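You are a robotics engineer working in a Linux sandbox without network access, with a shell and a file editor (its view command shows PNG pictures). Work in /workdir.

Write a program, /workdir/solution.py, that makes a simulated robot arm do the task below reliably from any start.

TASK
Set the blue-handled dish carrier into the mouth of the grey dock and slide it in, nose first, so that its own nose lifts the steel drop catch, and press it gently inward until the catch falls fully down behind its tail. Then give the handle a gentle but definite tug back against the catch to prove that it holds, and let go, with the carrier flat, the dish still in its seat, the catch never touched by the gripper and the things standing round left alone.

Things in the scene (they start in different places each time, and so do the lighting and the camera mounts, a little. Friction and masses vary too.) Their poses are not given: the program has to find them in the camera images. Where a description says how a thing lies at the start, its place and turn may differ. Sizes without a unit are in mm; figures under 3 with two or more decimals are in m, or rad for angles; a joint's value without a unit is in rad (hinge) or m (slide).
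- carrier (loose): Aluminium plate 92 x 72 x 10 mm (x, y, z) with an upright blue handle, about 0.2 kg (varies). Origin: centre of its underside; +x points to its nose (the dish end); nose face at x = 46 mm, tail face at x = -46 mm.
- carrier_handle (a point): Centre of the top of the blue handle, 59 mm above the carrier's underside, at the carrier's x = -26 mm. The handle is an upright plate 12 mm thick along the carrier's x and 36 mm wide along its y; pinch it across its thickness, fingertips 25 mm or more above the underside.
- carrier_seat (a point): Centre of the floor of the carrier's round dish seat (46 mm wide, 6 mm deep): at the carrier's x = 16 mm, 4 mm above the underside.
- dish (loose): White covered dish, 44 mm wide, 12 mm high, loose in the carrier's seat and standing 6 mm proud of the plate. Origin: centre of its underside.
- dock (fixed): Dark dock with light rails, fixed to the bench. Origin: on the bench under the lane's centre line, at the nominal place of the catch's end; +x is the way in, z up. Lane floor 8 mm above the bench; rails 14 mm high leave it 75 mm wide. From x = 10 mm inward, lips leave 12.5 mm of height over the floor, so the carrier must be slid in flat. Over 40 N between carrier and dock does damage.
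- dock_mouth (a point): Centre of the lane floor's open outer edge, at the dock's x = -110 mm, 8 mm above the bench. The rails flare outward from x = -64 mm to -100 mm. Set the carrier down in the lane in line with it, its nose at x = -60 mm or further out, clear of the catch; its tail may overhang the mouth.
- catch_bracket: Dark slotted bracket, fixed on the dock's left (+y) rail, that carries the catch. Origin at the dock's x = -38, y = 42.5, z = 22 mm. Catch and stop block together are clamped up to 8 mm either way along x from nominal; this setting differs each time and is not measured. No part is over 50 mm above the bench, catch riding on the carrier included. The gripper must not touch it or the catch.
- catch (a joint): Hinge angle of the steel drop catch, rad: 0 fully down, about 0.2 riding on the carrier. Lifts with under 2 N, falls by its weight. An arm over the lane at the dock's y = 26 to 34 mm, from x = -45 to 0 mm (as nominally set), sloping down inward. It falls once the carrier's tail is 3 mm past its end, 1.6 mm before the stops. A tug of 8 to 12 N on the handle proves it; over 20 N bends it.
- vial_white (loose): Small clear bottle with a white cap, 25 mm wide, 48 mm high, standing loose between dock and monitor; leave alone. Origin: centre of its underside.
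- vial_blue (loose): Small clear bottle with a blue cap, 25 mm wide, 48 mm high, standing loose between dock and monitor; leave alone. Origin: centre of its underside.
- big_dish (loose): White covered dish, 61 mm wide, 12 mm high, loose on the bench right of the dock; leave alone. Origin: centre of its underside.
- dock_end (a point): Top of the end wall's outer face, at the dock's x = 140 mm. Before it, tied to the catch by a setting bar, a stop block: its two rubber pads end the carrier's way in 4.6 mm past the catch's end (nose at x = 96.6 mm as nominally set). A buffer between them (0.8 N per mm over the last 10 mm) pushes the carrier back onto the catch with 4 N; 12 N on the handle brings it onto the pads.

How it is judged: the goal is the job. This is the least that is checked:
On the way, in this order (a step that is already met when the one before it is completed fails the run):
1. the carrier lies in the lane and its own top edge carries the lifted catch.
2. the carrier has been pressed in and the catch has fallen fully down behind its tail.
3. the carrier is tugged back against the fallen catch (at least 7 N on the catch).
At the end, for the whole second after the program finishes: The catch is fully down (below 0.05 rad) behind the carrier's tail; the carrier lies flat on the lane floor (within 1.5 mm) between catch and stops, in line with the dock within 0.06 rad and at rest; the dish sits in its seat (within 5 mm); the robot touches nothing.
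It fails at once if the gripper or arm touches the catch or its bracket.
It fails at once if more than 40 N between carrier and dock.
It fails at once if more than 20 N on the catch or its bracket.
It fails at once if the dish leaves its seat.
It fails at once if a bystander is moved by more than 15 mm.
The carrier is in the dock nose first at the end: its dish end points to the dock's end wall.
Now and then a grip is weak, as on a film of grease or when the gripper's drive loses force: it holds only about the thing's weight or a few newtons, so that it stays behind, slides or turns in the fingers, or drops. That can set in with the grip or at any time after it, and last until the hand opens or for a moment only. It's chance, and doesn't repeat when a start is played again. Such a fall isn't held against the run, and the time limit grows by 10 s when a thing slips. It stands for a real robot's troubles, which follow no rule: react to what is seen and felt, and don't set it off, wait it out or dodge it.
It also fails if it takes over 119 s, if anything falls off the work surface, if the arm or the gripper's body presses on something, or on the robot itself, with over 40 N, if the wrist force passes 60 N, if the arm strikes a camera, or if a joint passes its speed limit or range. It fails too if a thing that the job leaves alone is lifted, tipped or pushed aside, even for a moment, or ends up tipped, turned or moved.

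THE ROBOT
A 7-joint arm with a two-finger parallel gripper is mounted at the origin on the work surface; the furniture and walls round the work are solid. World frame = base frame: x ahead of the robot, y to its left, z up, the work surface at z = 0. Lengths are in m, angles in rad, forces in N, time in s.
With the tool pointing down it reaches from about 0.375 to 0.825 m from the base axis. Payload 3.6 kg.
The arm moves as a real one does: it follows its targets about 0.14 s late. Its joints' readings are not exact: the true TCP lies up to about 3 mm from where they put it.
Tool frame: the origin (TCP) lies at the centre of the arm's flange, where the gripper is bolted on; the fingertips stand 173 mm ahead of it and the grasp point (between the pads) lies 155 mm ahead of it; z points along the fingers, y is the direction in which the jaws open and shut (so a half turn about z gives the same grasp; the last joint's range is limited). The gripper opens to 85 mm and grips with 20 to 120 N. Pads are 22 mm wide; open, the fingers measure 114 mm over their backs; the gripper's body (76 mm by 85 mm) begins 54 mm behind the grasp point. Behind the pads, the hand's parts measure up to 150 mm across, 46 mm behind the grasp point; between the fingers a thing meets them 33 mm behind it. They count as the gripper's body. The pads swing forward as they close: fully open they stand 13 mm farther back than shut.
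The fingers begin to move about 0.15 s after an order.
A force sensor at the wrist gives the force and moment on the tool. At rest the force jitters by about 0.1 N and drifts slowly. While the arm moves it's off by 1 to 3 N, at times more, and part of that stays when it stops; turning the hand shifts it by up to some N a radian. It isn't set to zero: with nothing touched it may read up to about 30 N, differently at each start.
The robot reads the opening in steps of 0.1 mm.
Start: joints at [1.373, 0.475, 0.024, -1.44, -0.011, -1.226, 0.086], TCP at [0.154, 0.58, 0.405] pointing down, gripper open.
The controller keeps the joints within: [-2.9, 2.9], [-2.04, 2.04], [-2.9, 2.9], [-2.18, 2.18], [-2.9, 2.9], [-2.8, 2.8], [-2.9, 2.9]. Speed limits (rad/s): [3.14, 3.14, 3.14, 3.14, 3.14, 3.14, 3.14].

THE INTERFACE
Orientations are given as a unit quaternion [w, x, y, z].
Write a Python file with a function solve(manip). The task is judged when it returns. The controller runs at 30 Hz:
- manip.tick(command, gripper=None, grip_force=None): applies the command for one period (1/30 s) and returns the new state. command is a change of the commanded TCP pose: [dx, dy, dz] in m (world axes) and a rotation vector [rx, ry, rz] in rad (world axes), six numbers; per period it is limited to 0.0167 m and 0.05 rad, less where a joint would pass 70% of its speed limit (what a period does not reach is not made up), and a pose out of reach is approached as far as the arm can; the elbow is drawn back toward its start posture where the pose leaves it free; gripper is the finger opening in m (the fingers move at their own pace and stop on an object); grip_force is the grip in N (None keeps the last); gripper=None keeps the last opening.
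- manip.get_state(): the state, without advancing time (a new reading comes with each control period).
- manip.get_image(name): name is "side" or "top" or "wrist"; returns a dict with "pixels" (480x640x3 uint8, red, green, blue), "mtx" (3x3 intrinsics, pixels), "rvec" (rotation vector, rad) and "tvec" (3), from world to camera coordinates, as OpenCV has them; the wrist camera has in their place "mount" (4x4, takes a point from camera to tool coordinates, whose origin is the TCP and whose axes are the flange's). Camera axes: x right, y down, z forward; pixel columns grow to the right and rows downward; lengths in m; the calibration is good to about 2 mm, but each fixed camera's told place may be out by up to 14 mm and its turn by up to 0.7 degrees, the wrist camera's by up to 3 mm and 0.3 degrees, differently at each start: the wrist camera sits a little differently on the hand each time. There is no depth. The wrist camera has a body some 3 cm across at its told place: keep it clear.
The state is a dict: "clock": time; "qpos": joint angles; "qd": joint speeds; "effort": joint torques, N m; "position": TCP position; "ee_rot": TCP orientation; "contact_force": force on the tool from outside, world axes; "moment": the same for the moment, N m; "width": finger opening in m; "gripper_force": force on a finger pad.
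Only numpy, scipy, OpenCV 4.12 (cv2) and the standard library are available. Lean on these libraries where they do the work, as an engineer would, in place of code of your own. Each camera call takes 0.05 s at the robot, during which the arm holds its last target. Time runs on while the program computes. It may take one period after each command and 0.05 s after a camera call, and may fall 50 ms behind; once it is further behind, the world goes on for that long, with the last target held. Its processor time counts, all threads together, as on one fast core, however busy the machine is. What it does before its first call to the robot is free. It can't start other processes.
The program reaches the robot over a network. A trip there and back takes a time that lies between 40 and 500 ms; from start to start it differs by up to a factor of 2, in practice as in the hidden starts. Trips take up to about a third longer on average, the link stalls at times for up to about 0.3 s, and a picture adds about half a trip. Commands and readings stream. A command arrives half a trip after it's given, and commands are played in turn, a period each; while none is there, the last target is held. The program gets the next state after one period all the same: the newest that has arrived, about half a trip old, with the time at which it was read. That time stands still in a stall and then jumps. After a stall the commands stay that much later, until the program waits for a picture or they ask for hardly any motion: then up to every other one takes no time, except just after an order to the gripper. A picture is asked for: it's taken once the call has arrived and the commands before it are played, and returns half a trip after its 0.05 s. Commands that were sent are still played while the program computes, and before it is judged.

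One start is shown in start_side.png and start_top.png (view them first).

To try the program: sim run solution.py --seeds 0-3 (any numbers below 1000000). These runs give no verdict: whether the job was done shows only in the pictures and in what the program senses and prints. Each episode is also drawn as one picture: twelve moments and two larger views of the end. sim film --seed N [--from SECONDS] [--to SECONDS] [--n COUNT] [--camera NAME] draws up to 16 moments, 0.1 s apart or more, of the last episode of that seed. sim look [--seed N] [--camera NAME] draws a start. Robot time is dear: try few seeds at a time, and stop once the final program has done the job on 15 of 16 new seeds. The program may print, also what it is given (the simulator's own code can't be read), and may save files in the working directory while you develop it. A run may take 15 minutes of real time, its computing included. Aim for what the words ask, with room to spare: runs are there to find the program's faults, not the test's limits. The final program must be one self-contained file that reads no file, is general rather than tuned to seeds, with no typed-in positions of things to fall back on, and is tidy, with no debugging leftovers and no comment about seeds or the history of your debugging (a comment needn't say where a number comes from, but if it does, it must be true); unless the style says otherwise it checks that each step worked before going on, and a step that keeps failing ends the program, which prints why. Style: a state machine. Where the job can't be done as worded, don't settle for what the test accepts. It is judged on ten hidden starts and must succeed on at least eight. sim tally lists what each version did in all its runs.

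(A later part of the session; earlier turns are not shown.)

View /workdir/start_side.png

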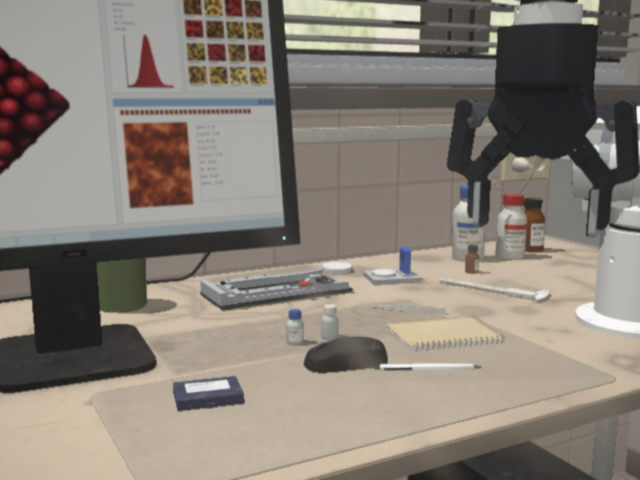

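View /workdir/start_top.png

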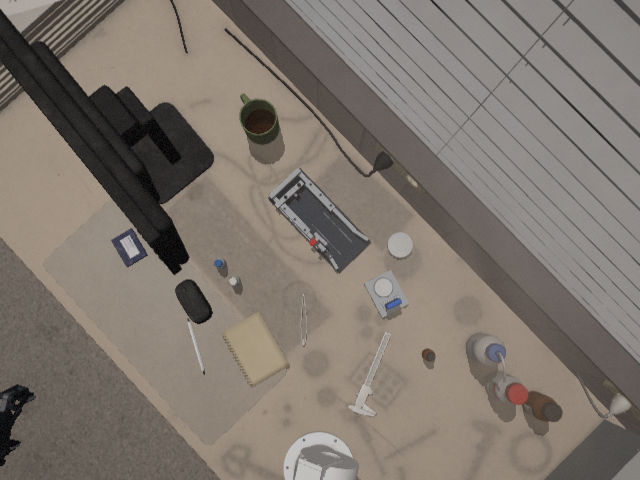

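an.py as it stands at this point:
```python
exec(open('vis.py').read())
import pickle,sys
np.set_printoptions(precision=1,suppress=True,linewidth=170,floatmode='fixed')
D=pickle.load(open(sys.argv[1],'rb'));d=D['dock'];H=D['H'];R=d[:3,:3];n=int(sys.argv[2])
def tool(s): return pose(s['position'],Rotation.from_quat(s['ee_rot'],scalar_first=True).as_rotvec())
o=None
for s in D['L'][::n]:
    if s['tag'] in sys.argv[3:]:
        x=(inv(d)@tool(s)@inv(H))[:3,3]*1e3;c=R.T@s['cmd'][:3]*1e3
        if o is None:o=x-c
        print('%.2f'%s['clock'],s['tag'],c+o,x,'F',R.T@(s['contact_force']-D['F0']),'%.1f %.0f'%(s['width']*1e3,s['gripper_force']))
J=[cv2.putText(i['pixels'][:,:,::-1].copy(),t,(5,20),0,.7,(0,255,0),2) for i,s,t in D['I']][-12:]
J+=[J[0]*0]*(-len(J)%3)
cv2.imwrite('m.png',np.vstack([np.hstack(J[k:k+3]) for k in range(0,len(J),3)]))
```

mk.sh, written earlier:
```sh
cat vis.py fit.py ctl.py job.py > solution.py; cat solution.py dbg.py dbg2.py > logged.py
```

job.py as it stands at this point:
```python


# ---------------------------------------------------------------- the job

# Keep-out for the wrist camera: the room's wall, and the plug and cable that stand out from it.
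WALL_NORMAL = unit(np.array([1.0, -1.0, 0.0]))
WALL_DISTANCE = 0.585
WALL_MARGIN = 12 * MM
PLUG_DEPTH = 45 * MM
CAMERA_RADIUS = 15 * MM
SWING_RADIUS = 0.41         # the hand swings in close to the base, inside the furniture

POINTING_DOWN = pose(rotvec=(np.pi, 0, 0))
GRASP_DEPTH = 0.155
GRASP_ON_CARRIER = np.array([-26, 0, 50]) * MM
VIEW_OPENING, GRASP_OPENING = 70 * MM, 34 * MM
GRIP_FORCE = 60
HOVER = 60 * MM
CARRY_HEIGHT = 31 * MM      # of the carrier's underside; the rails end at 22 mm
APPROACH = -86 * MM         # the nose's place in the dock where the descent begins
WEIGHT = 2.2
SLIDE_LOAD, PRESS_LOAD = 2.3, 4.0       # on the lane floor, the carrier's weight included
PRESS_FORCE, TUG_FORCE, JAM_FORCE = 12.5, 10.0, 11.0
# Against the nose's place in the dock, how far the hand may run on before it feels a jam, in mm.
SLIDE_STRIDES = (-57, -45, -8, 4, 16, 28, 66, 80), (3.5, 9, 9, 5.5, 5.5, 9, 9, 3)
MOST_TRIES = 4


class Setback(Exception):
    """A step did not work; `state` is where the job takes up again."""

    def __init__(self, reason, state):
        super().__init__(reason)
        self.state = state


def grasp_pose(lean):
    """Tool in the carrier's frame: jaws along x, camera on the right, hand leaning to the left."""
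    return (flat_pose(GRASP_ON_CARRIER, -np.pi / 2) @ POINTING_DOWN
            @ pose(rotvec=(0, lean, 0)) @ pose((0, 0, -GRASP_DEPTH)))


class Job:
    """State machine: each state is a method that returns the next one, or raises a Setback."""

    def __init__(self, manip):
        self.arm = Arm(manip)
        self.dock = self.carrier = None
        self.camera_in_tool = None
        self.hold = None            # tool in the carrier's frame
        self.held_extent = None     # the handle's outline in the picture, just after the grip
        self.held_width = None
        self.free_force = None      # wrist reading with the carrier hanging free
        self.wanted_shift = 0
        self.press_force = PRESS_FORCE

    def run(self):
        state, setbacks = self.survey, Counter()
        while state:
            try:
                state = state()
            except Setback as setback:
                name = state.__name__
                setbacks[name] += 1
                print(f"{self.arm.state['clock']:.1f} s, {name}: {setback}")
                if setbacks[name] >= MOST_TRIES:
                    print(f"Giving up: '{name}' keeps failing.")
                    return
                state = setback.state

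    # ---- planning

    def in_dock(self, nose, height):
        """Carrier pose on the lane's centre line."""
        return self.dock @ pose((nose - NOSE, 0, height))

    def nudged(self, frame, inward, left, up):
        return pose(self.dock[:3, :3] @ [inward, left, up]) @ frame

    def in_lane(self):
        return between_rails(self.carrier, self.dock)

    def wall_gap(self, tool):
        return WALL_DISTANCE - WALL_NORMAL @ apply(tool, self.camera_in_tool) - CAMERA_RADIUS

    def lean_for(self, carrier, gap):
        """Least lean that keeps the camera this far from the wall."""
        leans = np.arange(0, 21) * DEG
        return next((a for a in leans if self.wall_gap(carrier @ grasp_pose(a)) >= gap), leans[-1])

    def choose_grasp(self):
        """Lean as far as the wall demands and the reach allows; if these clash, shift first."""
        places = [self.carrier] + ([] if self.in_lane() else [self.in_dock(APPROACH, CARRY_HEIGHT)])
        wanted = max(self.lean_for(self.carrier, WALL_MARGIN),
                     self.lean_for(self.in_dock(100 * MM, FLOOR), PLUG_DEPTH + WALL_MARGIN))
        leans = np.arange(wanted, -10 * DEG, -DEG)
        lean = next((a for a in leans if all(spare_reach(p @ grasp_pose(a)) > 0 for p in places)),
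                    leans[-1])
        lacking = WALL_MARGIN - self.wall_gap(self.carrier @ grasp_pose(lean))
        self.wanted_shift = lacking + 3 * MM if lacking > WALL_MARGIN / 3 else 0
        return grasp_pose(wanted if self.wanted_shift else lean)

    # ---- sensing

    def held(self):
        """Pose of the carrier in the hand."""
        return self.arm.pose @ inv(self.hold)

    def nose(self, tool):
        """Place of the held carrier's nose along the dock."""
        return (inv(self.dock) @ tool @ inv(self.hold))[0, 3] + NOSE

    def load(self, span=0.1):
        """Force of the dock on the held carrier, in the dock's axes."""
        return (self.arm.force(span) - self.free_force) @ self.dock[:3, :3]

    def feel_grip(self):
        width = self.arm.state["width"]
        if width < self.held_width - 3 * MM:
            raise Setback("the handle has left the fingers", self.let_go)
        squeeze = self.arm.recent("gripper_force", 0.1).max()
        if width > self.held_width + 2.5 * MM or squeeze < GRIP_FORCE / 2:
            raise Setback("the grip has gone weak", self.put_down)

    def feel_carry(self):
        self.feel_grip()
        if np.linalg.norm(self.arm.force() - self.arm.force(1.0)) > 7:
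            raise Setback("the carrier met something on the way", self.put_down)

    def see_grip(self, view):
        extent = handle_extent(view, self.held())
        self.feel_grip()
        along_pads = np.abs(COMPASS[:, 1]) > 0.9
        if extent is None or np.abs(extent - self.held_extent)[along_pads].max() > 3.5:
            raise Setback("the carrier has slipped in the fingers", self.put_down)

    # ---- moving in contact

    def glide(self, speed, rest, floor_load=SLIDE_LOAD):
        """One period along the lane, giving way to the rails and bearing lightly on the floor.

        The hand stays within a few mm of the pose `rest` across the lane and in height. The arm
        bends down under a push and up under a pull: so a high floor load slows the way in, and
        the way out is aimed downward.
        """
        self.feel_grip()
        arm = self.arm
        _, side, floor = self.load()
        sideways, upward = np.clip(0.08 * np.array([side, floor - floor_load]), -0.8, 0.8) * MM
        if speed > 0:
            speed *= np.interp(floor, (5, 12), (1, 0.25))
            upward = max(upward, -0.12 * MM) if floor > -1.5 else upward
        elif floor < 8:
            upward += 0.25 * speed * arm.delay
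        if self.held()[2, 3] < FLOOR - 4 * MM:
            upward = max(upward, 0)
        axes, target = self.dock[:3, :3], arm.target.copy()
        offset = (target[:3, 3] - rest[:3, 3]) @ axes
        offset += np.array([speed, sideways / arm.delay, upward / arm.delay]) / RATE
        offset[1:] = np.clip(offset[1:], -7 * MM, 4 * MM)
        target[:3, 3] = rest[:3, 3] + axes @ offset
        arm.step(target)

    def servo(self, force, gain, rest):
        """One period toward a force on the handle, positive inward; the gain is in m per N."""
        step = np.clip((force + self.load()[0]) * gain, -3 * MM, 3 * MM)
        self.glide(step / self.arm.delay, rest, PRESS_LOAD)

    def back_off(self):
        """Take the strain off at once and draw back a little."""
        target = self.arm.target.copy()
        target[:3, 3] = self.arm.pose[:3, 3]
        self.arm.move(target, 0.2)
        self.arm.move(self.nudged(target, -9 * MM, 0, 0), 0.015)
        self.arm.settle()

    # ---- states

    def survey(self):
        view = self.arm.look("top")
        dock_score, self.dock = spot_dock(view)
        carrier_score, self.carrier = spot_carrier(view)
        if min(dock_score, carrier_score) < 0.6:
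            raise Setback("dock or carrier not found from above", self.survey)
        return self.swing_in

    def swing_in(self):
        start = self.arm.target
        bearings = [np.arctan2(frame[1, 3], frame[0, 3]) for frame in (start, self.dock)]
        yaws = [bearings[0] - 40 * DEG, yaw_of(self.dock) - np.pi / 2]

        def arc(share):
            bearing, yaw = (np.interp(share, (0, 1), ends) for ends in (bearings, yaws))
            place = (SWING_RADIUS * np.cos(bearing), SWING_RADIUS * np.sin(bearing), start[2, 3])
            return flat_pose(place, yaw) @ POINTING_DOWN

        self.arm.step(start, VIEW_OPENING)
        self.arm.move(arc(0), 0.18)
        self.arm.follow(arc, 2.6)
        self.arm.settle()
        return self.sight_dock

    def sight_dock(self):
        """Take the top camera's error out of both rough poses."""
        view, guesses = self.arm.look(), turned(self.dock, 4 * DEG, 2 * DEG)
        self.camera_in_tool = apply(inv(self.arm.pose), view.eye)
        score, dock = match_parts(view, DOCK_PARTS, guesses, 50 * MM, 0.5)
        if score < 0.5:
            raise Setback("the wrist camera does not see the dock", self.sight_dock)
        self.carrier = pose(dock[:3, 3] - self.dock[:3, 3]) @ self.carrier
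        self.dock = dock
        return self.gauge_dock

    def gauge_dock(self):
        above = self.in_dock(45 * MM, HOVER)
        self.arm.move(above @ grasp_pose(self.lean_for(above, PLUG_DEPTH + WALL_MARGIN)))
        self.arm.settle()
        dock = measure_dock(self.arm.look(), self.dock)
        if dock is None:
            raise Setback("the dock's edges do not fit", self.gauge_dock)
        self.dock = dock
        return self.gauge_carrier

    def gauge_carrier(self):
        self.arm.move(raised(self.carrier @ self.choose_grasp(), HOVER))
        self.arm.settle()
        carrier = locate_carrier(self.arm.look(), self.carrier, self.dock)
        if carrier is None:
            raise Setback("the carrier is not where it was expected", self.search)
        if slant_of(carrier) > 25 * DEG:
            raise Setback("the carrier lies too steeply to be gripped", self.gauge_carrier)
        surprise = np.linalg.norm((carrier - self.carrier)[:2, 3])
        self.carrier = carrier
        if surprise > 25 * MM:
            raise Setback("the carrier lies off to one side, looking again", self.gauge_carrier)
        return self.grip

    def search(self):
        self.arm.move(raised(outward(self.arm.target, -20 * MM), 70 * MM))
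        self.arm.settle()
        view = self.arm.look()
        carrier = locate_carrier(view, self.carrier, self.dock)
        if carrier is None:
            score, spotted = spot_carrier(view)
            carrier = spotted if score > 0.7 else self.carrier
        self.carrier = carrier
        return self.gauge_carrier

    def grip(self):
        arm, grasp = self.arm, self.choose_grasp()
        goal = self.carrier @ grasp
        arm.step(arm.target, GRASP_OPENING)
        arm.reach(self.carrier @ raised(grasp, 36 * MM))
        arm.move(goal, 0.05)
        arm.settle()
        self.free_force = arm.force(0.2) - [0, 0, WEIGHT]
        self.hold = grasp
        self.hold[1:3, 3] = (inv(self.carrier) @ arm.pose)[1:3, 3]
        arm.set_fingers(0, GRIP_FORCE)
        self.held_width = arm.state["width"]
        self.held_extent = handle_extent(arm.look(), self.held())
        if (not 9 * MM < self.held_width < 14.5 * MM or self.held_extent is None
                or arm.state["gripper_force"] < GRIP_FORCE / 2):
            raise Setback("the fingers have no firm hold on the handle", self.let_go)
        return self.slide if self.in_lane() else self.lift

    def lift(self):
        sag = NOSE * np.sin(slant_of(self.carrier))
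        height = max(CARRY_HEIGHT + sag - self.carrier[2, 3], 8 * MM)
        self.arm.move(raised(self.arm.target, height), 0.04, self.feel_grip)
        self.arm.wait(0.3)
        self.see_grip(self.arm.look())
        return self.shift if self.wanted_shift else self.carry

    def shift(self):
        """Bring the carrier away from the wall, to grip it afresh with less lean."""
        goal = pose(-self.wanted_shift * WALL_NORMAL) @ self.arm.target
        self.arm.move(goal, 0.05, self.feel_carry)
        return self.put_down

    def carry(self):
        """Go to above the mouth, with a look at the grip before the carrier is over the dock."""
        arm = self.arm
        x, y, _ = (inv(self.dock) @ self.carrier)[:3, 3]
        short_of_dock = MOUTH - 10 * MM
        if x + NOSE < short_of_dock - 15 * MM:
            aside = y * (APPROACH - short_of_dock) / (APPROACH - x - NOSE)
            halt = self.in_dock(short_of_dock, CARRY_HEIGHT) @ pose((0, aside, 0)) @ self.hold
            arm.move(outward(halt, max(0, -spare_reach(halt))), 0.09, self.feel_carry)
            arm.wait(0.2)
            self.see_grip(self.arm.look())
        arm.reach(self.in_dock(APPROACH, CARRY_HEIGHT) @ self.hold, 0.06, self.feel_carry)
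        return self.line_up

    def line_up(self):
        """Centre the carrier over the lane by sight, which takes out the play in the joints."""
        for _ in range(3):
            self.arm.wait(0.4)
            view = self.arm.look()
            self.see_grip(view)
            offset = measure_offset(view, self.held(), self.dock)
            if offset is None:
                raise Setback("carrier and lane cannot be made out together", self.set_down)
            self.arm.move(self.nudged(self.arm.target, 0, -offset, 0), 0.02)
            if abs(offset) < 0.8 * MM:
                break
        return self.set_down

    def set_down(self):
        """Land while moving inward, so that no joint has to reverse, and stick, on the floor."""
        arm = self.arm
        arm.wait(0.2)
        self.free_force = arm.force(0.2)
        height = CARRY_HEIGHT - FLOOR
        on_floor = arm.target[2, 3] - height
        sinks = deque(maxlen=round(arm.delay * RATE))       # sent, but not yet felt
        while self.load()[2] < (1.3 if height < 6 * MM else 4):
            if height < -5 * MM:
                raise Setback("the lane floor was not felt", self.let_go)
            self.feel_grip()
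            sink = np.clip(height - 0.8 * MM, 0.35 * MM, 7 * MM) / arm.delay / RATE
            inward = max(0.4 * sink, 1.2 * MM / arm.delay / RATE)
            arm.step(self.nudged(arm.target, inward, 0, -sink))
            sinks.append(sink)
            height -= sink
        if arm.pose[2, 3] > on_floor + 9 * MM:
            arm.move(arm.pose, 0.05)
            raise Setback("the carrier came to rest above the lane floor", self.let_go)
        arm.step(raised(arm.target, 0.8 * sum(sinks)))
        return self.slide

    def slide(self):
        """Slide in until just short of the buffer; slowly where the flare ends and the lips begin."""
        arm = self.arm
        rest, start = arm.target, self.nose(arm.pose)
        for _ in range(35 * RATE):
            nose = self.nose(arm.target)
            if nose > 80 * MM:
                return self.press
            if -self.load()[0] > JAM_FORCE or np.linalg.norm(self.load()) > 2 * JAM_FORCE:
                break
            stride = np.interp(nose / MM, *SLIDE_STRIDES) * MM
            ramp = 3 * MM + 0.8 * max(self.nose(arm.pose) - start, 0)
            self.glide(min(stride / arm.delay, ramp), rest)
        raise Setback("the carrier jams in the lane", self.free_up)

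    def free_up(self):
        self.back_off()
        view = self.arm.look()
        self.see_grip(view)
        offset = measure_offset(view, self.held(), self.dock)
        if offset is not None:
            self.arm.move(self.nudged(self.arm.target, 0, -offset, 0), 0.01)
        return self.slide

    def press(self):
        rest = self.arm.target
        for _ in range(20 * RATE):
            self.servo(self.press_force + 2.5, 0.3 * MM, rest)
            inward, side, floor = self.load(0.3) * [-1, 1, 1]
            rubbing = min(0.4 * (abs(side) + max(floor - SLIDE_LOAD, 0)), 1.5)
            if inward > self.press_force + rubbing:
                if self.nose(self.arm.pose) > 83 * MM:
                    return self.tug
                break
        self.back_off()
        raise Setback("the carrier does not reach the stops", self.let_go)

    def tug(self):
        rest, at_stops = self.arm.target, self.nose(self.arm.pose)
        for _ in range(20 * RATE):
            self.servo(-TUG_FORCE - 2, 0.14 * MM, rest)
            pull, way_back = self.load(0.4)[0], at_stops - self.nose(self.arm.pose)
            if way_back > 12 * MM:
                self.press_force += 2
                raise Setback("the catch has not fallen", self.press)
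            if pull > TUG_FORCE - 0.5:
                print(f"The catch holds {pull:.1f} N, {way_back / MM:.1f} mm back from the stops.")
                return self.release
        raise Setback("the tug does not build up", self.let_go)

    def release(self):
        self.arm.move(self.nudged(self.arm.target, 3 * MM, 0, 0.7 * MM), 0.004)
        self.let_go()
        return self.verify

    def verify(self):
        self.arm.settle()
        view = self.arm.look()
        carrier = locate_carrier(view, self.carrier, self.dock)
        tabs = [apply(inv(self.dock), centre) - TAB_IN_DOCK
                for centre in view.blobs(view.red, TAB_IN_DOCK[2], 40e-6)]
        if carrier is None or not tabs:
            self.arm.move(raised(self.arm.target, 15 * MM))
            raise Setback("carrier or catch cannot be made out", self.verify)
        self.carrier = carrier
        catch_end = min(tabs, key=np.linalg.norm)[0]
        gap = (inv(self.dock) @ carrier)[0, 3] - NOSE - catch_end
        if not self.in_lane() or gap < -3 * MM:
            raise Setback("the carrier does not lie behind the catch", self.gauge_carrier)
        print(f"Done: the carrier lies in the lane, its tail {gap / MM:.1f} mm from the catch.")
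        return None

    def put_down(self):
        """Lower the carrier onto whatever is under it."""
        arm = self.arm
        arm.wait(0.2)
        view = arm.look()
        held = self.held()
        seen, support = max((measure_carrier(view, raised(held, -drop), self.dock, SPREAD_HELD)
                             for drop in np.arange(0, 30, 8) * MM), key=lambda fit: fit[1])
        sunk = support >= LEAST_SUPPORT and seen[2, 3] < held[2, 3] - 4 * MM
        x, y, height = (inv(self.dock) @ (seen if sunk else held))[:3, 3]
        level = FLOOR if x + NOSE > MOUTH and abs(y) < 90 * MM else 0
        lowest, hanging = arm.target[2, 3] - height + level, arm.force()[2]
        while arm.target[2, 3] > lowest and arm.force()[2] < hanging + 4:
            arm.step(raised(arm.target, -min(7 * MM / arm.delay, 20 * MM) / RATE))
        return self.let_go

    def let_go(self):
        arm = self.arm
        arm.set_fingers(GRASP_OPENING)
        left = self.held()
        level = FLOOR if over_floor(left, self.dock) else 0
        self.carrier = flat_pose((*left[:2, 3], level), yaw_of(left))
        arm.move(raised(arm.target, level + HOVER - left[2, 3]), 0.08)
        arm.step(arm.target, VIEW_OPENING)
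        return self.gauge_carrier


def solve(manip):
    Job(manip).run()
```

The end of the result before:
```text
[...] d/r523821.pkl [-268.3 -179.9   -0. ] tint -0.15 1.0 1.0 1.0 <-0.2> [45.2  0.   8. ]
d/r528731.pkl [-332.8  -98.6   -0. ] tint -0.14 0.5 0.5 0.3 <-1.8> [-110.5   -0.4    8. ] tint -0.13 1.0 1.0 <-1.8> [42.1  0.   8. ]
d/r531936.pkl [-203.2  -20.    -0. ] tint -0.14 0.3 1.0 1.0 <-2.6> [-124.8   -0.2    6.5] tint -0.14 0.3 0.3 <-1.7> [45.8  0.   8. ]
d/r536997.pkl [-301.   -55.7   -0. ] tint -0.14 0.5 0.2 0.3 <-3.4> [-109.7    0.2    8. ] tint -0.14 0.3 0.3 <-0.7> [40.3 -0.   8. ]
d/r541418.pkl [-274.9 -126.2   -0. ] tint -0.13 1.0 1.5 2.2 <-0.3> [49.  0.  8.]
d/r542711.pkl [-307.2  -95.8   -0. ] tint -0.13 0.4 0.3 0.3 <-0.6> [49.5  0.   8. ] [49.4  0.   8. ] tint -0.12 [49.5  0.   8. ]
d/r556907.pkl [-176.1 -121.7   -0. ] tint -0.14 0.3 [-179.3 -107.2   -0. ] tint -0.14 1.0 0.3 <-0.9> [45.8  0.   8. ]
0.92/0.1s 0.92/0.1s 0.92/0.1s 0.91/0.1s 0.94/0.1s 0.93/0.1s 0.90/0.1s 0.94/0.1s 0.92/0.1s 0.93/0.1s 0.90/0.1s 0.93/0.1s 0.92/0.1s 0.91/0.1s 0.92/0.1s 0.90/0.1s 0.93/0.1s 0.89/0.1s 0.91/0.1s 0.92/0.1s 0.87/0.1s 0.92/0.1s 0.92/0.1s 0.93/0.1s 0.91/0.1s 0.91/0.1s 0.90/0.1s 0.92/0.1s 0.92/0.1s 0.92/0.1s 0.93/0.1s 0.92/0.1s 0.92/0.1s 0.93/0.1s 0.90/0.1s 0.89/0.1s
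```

```bash
cd /workdir; python3 - <<'E'
s=open('job.py').read()
s=s.replace('''        self.arm.move(raised(self.arm.target, height), 0.04, self.feel_grip)
''','''        near_catch = over_floor(self.carrier, self.dock)
        back = 2 * max(self.nose(self.arm.pose) + 64 * MM, 0) if near_catch else 0
        self.arm.move(self.nudged(self.arm.target, -back, 0, height), 0.04, self.feel_grip)
''')
open('job.py','w').write(s)
E
sh mk.sh; sim run logged.py --seeds 100-102; sim run logged.py --seeds 104; python3 an.py d/r503153.pkl 12 set_down slide press tug
```

```text
seed 100: ran (68.54 s, 0.5 s of it while the program computed)
  peaks (forces smoothed over 0.04 s; joint_speed as a share of its limit): {'wrist_N': 20.14, 'joint_speed': 0.24}
  printed:
    The catch holds 9.5 N, 6.0 mm back from the stops.
    Done: the carrier lies in the lane, its tail 0.4 mm from the catch.
    survey 0 sight_dock 6 gauge_dock 6 gauge_carrier 10 grip 14 lift 18 carry 20 line_up 25 <-1.3> <-0.4> set_down 27 slide 33 press 46 tug 56 release 63 let_go 64 verify 66
    trip 0.26 lean 0 q4 -2.089 gap 0.019
    set_down [-1.7 -0.5 -0.3]..[0.4 0.7 3.5] | slide [-8.  -1.5 -0.8]..[ 0.2  3.9 13.1] | press [-14.5  -0.3  -0.7]..[0.  2.8 9.8] | tug [-14.8  -7.2  -4.8]..[ 9.8  3.9 16.5] | release [ 9.  -5.2  1.5]..[10.3 -4.6  5.1] | verify [-0.9 -0.3  2.1]..[0.1 0.5 2.9]
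    /workdir/d/r523332.pkl
seed 101: ran (87.91 s, 0.92 s of it while the program computed)
  peaks (forces smoothed over 0.04 s; joint_speed as a share of its limit): {'wrist_N': 21.5, 'joint_speed': 0.24}
  printed:
    21.0 s, grip: the fingers have no firm hold on the handle
    The catch holds 9.5 N, 5.8 mm back from the stops.
    Done: the carrier lies in the lane, its tail 0.2 mm from the catch.
    survey 0 sight_dock 6 gauge_dock 7 gauge_carrier 12 grip 16 let_go 21 gauge_carrier 23 grip 24 lift 29 carry 31 line_up 36 <-2.5> <-0.3> set_down 38 slide 45 press 60 tug 69 release 82 let_go 83 verify 85
    trip 0.35 lean 5 q4 -2.000 gap 0.011
    set_down [-1.3 -0.3 -0.5]..[0.6 1.5 2.7] | slide [-5.3 -2.9 -0.8]..[0.3 4.5 8.2] | press [-14.2  -1.6  -0.8]..[-0.4  4.7  7.4] | tug [-16.   -6.2  -1. ]..[ 9.9  3.3 18.4] | release [ 9.7 -3.9  5.4]..[10.3 -3.   6.4] | verify [-0.4 -0.3  1.7]..[0.4 0.6 3.2]
    /workdir/d/r536997.pkl
seed 102: ran (73.18 s, 0.52 s of it while the program computed)
  peaks (forces smoothed over 0.04 s; joint_speed as a share of its limit): {'wrist_N': 21.25, 'joint_speed': 0.36}
  printed:
    The catch holds 9.6 N, 5.8 mm back from the stops.
    Done: the carrier lies in the lane, its tail -0.2 mm from the catch.
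    survey 0 sight_dock 6 gauge_dock 6 gauge_carrier 11 grip 15 lift 21 carry 23 line_up 28 <-0.6> set_down 29 slide 34 press 49 tug 59 release 68 let_go 69 verify 70
    trip 0.32 lean 0 q4 -2.061 gap 0.135
    set_down [-1.1 -0.5 -0.5]..[0.5 0.5 2.3] | slide [-6.  -2.  -0.9]..[ 0.4  3.8 13.2] | press [-14.4  -1.1  -0.8]..[-0.1  3.9  9.3] | tug [-15.5  -6.7  -2.9]..[ 9.8  3.  17.6] | release [ 9.4 -4.7  2.8]..[10.1 -4.2  5.6] | verify [-0.5 -0.4  1.8]..[0.3 0.6 2.7]
    /workdir/d/r531936.pkl
seed 100 drawn, picture: /workdir/pics/film_17_100.png
seed 101 drawn, picture: /workdir/pics/film_17_101.png
seed 102 drawn, picture: /workdir/pics/film_17_102.png
3 run
seed 104: stopped at 62.88 s: the arm or the gripper's body pressed on something with over 40 N (arm wrist1 on monitor_c0) (62.88 s, 0.47 s of it while the program computed)
  peaks (forces smoothed over 0.04 s; joint_speed as a share of its limit): {'wrist_N': 16.98, 'joint_speed': 0.24}
  printed:
    The catch holds 9.5 N, 5.9 mm back from the stops.
    survey 0 sight_dock 6 gauge_dock 6 gauge_carrier 11 grip 14 lift 19 carry 21 line_up 25 <-2.1> <-0.3> set_down 28 slide 34 press 48 tug 53 release 59 let_go 60 verify 62
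    trip 0.29 lean 0 q4 -2.044 gap 0.116
    set_down [-1.8 -0.4 -0.3]..[0.3 0.7 3. ] | slide [-4.6 -3.  -0.7]..[0.3 2.  8.9] | press [-14.2  -2.5  -0.7]..[-0.   2.4  9.4] | tug [-14.2  -5.8  -3.5]..[ 9.9  2.6 14.6] | release [ 9.5 -4.6 -0.2]..[10.5 -3.8  4.4] | verify [-0.7 -1.1  1.7]..[0.6 0.4 2.8]
    /workdir/d/r503153.pkl
seed 104 drawn, picture: /workdir/pics/film_18_104.png
1 run
28.05 set_down [-132.3    1.4   31.1] [-132.3    1.4   31.1] F [ 0.1  0.2 -0.2] 10.9 60
28.38 set_down [-130.4    1.4   26.4] [-132.3    1.7   31.1] F [-0.4  0.1 -0.1] 10.9 60
28.78 set_down [-128.5    1.4   21.7] [-130.1    2.2   28.4] F [ 0.1  0.1 -0.2] 10.9 60
29.23 set_down [-126.6    1.4   17.0] [-129.3    1.9   21.7] F [-0.3  0.5 -0.0] 10.9 60
29.64 set_down [-125.1    1.4   13.1] [-127.5    1.9   16.7] F [ 0.0 -0.2 -0.1] 10.9 60
30.04 set_down [-124.2    1.4   11.2] [-125.2    1.7   13.0] F [-0.3  0.0  0.2] 10.9 60
30.41 set_down [-123.4    1.4   10.2] [-124.3    1.6   11.1] F [0.1 0.2 0.2] 10.9 60
30.84 set_down [-122.6    1.4    9.8] [-123.3    1.7    9.9] F [0.2 0.1 0.1] 10.9 60
31.21 set_down [-121.8    1.4    9.5] [-122.5    1.9    9.4] F [-0.4  0.2 -0.0] 10.9 60
31.63 set_down [-121.0    1.4    9.3] [-121.7    1.6    9.1] F [-0.2 -0.1 -0.1] 10.9 60
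31.98 set_down [-120.2    1.4    9.0] [-121.0    1.6    8.9] F [-0.1 -0.0 -0.1] 10.9 60
32.45 set_down [-119.4    1.4    8.8] [-120.0    1.6    8.7] F [-0.1 -0.0  0.1] 10.9 60
32.81 set_down [-118.6    1.4    8.6] [-119.2    1.5    8.5] F [-0.4  0.2  0.1] 10.9 60
33.23 set_down [-117.8    1.4    8.3] [-118.5    1.6    8.2] F [-0.2  0.2  0.0] 10.9 60
33.60 slide [-117.0    1.4    8.4] [-118.1    1.6    8.0] F [-2.5  0.7  3.7] 10.9 61
34.03 slide [-115.8    1.4    8.6] [-117.1    1.3    8.0] F [-2.1  0.8  3.8] 10.9 61
34.43 slide [-114.1    1.4    8.6] [-115.7    1.2    8.1] F [-0.4  0.4  0.2] 10.9 60
34.85 slide [-111.9    1.5    8.6] [-114.3    1.5    8.3] F [-0.1  0.0 -0.0] 10.9 60
35.24 slide [-109.6    1.5    8.5] [-112.3    1.7    8.2] F [-0.2  0.2 -0.0] 10.9 60
35.62 slide [-107.2    1.5    8.4] [-109.9    2.0    8.1] F [0.1 0.3 0.2] 10.9 60
36.05 slide [-104.9    1.5    8.3] [-107.6    2.0    8.1] F [-0.4  0.3  0.6] 10.9 60
36.42 slide [-102.5    1.5    8.3] [-105.8    1.6    8.0] F [-1.8  0.7  3.7] 10.9 60
36.82 slide [-99.7   1.6   8.4] [-103.9    0.9    8.0] F [-3.8  1.5  7.6] 10.9 61
37.24 slide [-96.7   1.7   8.7] [-100.9    0.1    8.0] F [-2.5 -0.2  4.2] 10.9 61
37.64 slide [-91.6   1.6   8.7] [-97.4   1.7   8.1] F [-0.1  0.3 -0.2] 10.9 60
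38.02 slide [-85.5   1.6   8.6] [-93.2   2.1   8.3] F [0.2 0.3 0.2] 10.9 60
38.43 slide [-79.5   1.6   8.6] [-87.0   2.5   8.3] F [-0.3  0.1  0.4] 10.9 60
38.83 slide [-73.4   1.7   8.5] [-81.2   2.1   8.2] F [0.1 0.7 0.8] 10.9 60
39.18 slide [-67.4   1.7   8.4] [-75.8   1.9   8.1] F [ 0.2  0.5 -0.1] 10.9 60
39.63 slide [-61.3   1.7   8.3] [-69.0   2.0   8.0] F [0.3 0.5 0.1] 10.9 60
40.05 slide [-55.3   1.7   8.3] [-62.9   1.9   8.0] F [-2.0  0.1  2.2] 10.9 60
40.43 slide [-49.6   1.7   8.3] [-57.0   1.9   8.0] F [-3.0  0.0  4.0] 10.9 61
40.83 slide [-44.9   1.7   8.4] [-51.2   1.9   7.9] F [-2.8  0.0  5.0] 10.9 61
41.23 slide [-41.1   1.7   8.6] [-46.3   2.0   7.9] F [-2.2  0.0  3.8] 10.9 61
41.58 slide [-37.4   1.7   8.6] [-42.6   2.2   8.0] F [-1.4 -0.1  1.3] 10.9 60
42.04 slide [-33.7   1.7   8.5] [-38.5   2.1   8.2] F [ 0.0  0.2 -0.6] 10.9 60
42.43 slide [-30.0   1.7   8.4] [-35.0   2.0   8.2] F [-0.0  0.2 -0.5] 10.9 60
42.83 slide [-25.9   1.7   8.4] [-31.4   2.0   8.1] F [ 0.1 -0.1  0.1] 10.9 60
43.23 slide [-20.8   1.7   8.3] [-27.4   2.0   8.0] F [ 0.1  0.3 -0.3] 10.9 60
43.62 slide [-14.9   1.7   8.2] [-22.8   2.0   7.9] F [-0.7 -0.1 -0.2] 10.9 60
44.04 slide [-8.8  1.8  8.1] [-17.0   1.9   7.9] F [-1.3  0.1  1.2] 10.9 60
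44.45 slide [-2.8  1.8  8.1] [-10.9   1.9   7.9] F [-1.9  0.0  3.6] 10.9 61
44.83 slide [3.2 1.8 8.2] [-5.1  1.8  7.9] F [-3.7  0.1  6.0] 10.9 61
45.23 slide [8.2 1.8 8.5] [1.0 1.8 7.8] F [-4.4 -0.5  7.3] 10.9 61
45.65 slide [13.1  1.7  8.7] [6.6 1.8 7.9] F [-3.7 -1.5  4.8] 10.9 61
46.02 slide [19.2  1.6  8.7] [11.1  1.9  7.9] F [-2.1 -2.8  0.2] 10.9 60
46.43 slide [24.6  1.5  8.7] [17.0  1.9  8.3] F [-1.8 -2.7 -0.4] 10.9 60
46.84 slide [28.6  1.3  8.6] [23.0  1.8  8.3] F [-1.6 -2.3 -0.3] 10.9 60
47.25 slide [31.7  1.2  8.5] [27.5  1.8  8.2] F [-1.8 -2.2 -0.3] 10.9 60
47.61 press [33.9  1.1  8.4] [30.6  1.7  8.1] F [-1.9 -2.5 -0.5] 10.9 60
48.05 press [35.9  1.0  8.3] [33.5  1.7  8.0] F [-1.2 -1.3 -0.3] 10.9 60
48.40 press [38.0  0.9  8.3] [35.3  1.6  8.0] F [-0.8 -0.3 -0.1] 10.9 60
48.85 press [40.0  0.9  8.2] [37.5  1.5  7.9] F [-0.4  0.2 -0.3] 10.9 60
49.24 press [42.0  0.9  8.1] [39.1  1.2  7.8] F [-1.8  0.6  1.4] 10.9 60
49.60 press [44.0  1.0  8.0] [40.6  1.2  7.8] F [-4.9  1.5  4.8] 10.9 61
49.97 press [45.8  1.0  8.1] [42.0  1.1  7.7] F [-6.9  1.8  6.6] 10.9 61
50.44 press [46.9  1.1  8.3] [43.6  1.1  7.7] F [-8.6  2.3  8.4] 10.9 61
50.85 press [47.7  1.3  8.5] [44.7  1.1  7.8] F [-9.4  1.8  8.2] 10.9 61
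51.24 press [48.6  1.3  8.7] [45.6  1.2  7.9] F [-8.8  1.5  6.7] 10.9 61
51.62 press [49.6  1.4  8.8] [46.2  1.2  7.9] F [-9.2  1.3  6.2] 10.9 61
52.05 press [50.6  1.5  8.9] [46.9  1.2  7.9] F [-9.6  1.2  6.1] 10.9 61
52.43 press [51.5  1.5  9.1] [47.5  1.2  8.0] F [-10.4   1.5   6.8] 10.9 61
52.85 press [52.1  1.6  9.2] [47.6  1.2  8.0] F [-12.8   1.7   8.8] 10.9 61
53.24 press [52.3  1.7  9.5] [47.6  1.2  8.1] F [-14.0   2.3   9.1] 10.9 61
53.65 tug [50.4  1.8  9.7] [47.6  1.1  8.2] F [-13.6   1.8   8.0] 10.9 61
53.98 tug [48.4  2.0  9.9] [47.6  1.1  8.2] F [-13.8   2.3   8.2] 10.9 61
54.40 tug [46.4  2.1 10.1] [47.5  1.1  8.0] F [-12.8   2.1  10.0] 10.9 61
54.85 tug [44.4  2.2 10.5] [47.4  1.2  7.7] F [-7.9 -0.0  9.4] 10.9 61
55.24 tug [42.6  2.2 10.5] [45.9  1.5  8.0] F [-3.9 -2.8  1.3] 10.9 60
55.59 tug [41.1  2.0  9.8] [43.4  1.7  9.5] F [-3.6 -3.4 -3.0] 10.9 59
55.98 tug [39.7  1.8  9.1] [42.9  1.7 10.3] F [-1.2 -4.2 -3.4] 10.9 60
56.42 tug [38.5  1.6  8.5] [42.5  1.7 10.1] F [ 1.6 -4.7  1.7] 10.9 60
56.83 tug [37.6  1.3  8.2] [42.1  1.7  9.8] F [ 3.1 -5.1  2.8] 10.9 60
57.24 tug [36.8  1.1  7.9] [42.0  1.7  9.7] F [ 5.0 -5.1  3.2] 10.9 60
57.46 tug [36.2  0.8  7.7] [41.9  1.7  9.7] F [ 6.3 -5.5  2.8] 10.9 60
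58.03 tug [35.8  0.5  7.6] [41.8  1.6  9.6] F [ 8.1 -5.1  3.1] 10.9 60
58.41 tug [35.4  0.2  7.4] [41.8  1.6  9.6] F [ 8.9 -4.5  3.7] 10.9 61
58.83 tug [35.1 -0.0  7.4] [41.7  1.6  9.6] F [ 9.1 -4.3  3.8] 10.9 61
59.23 tug [34.9 -0.3  7.3] [41.7  1.6  9.6] F [ 9.8 -4.3  4.0] 10.9 61
```

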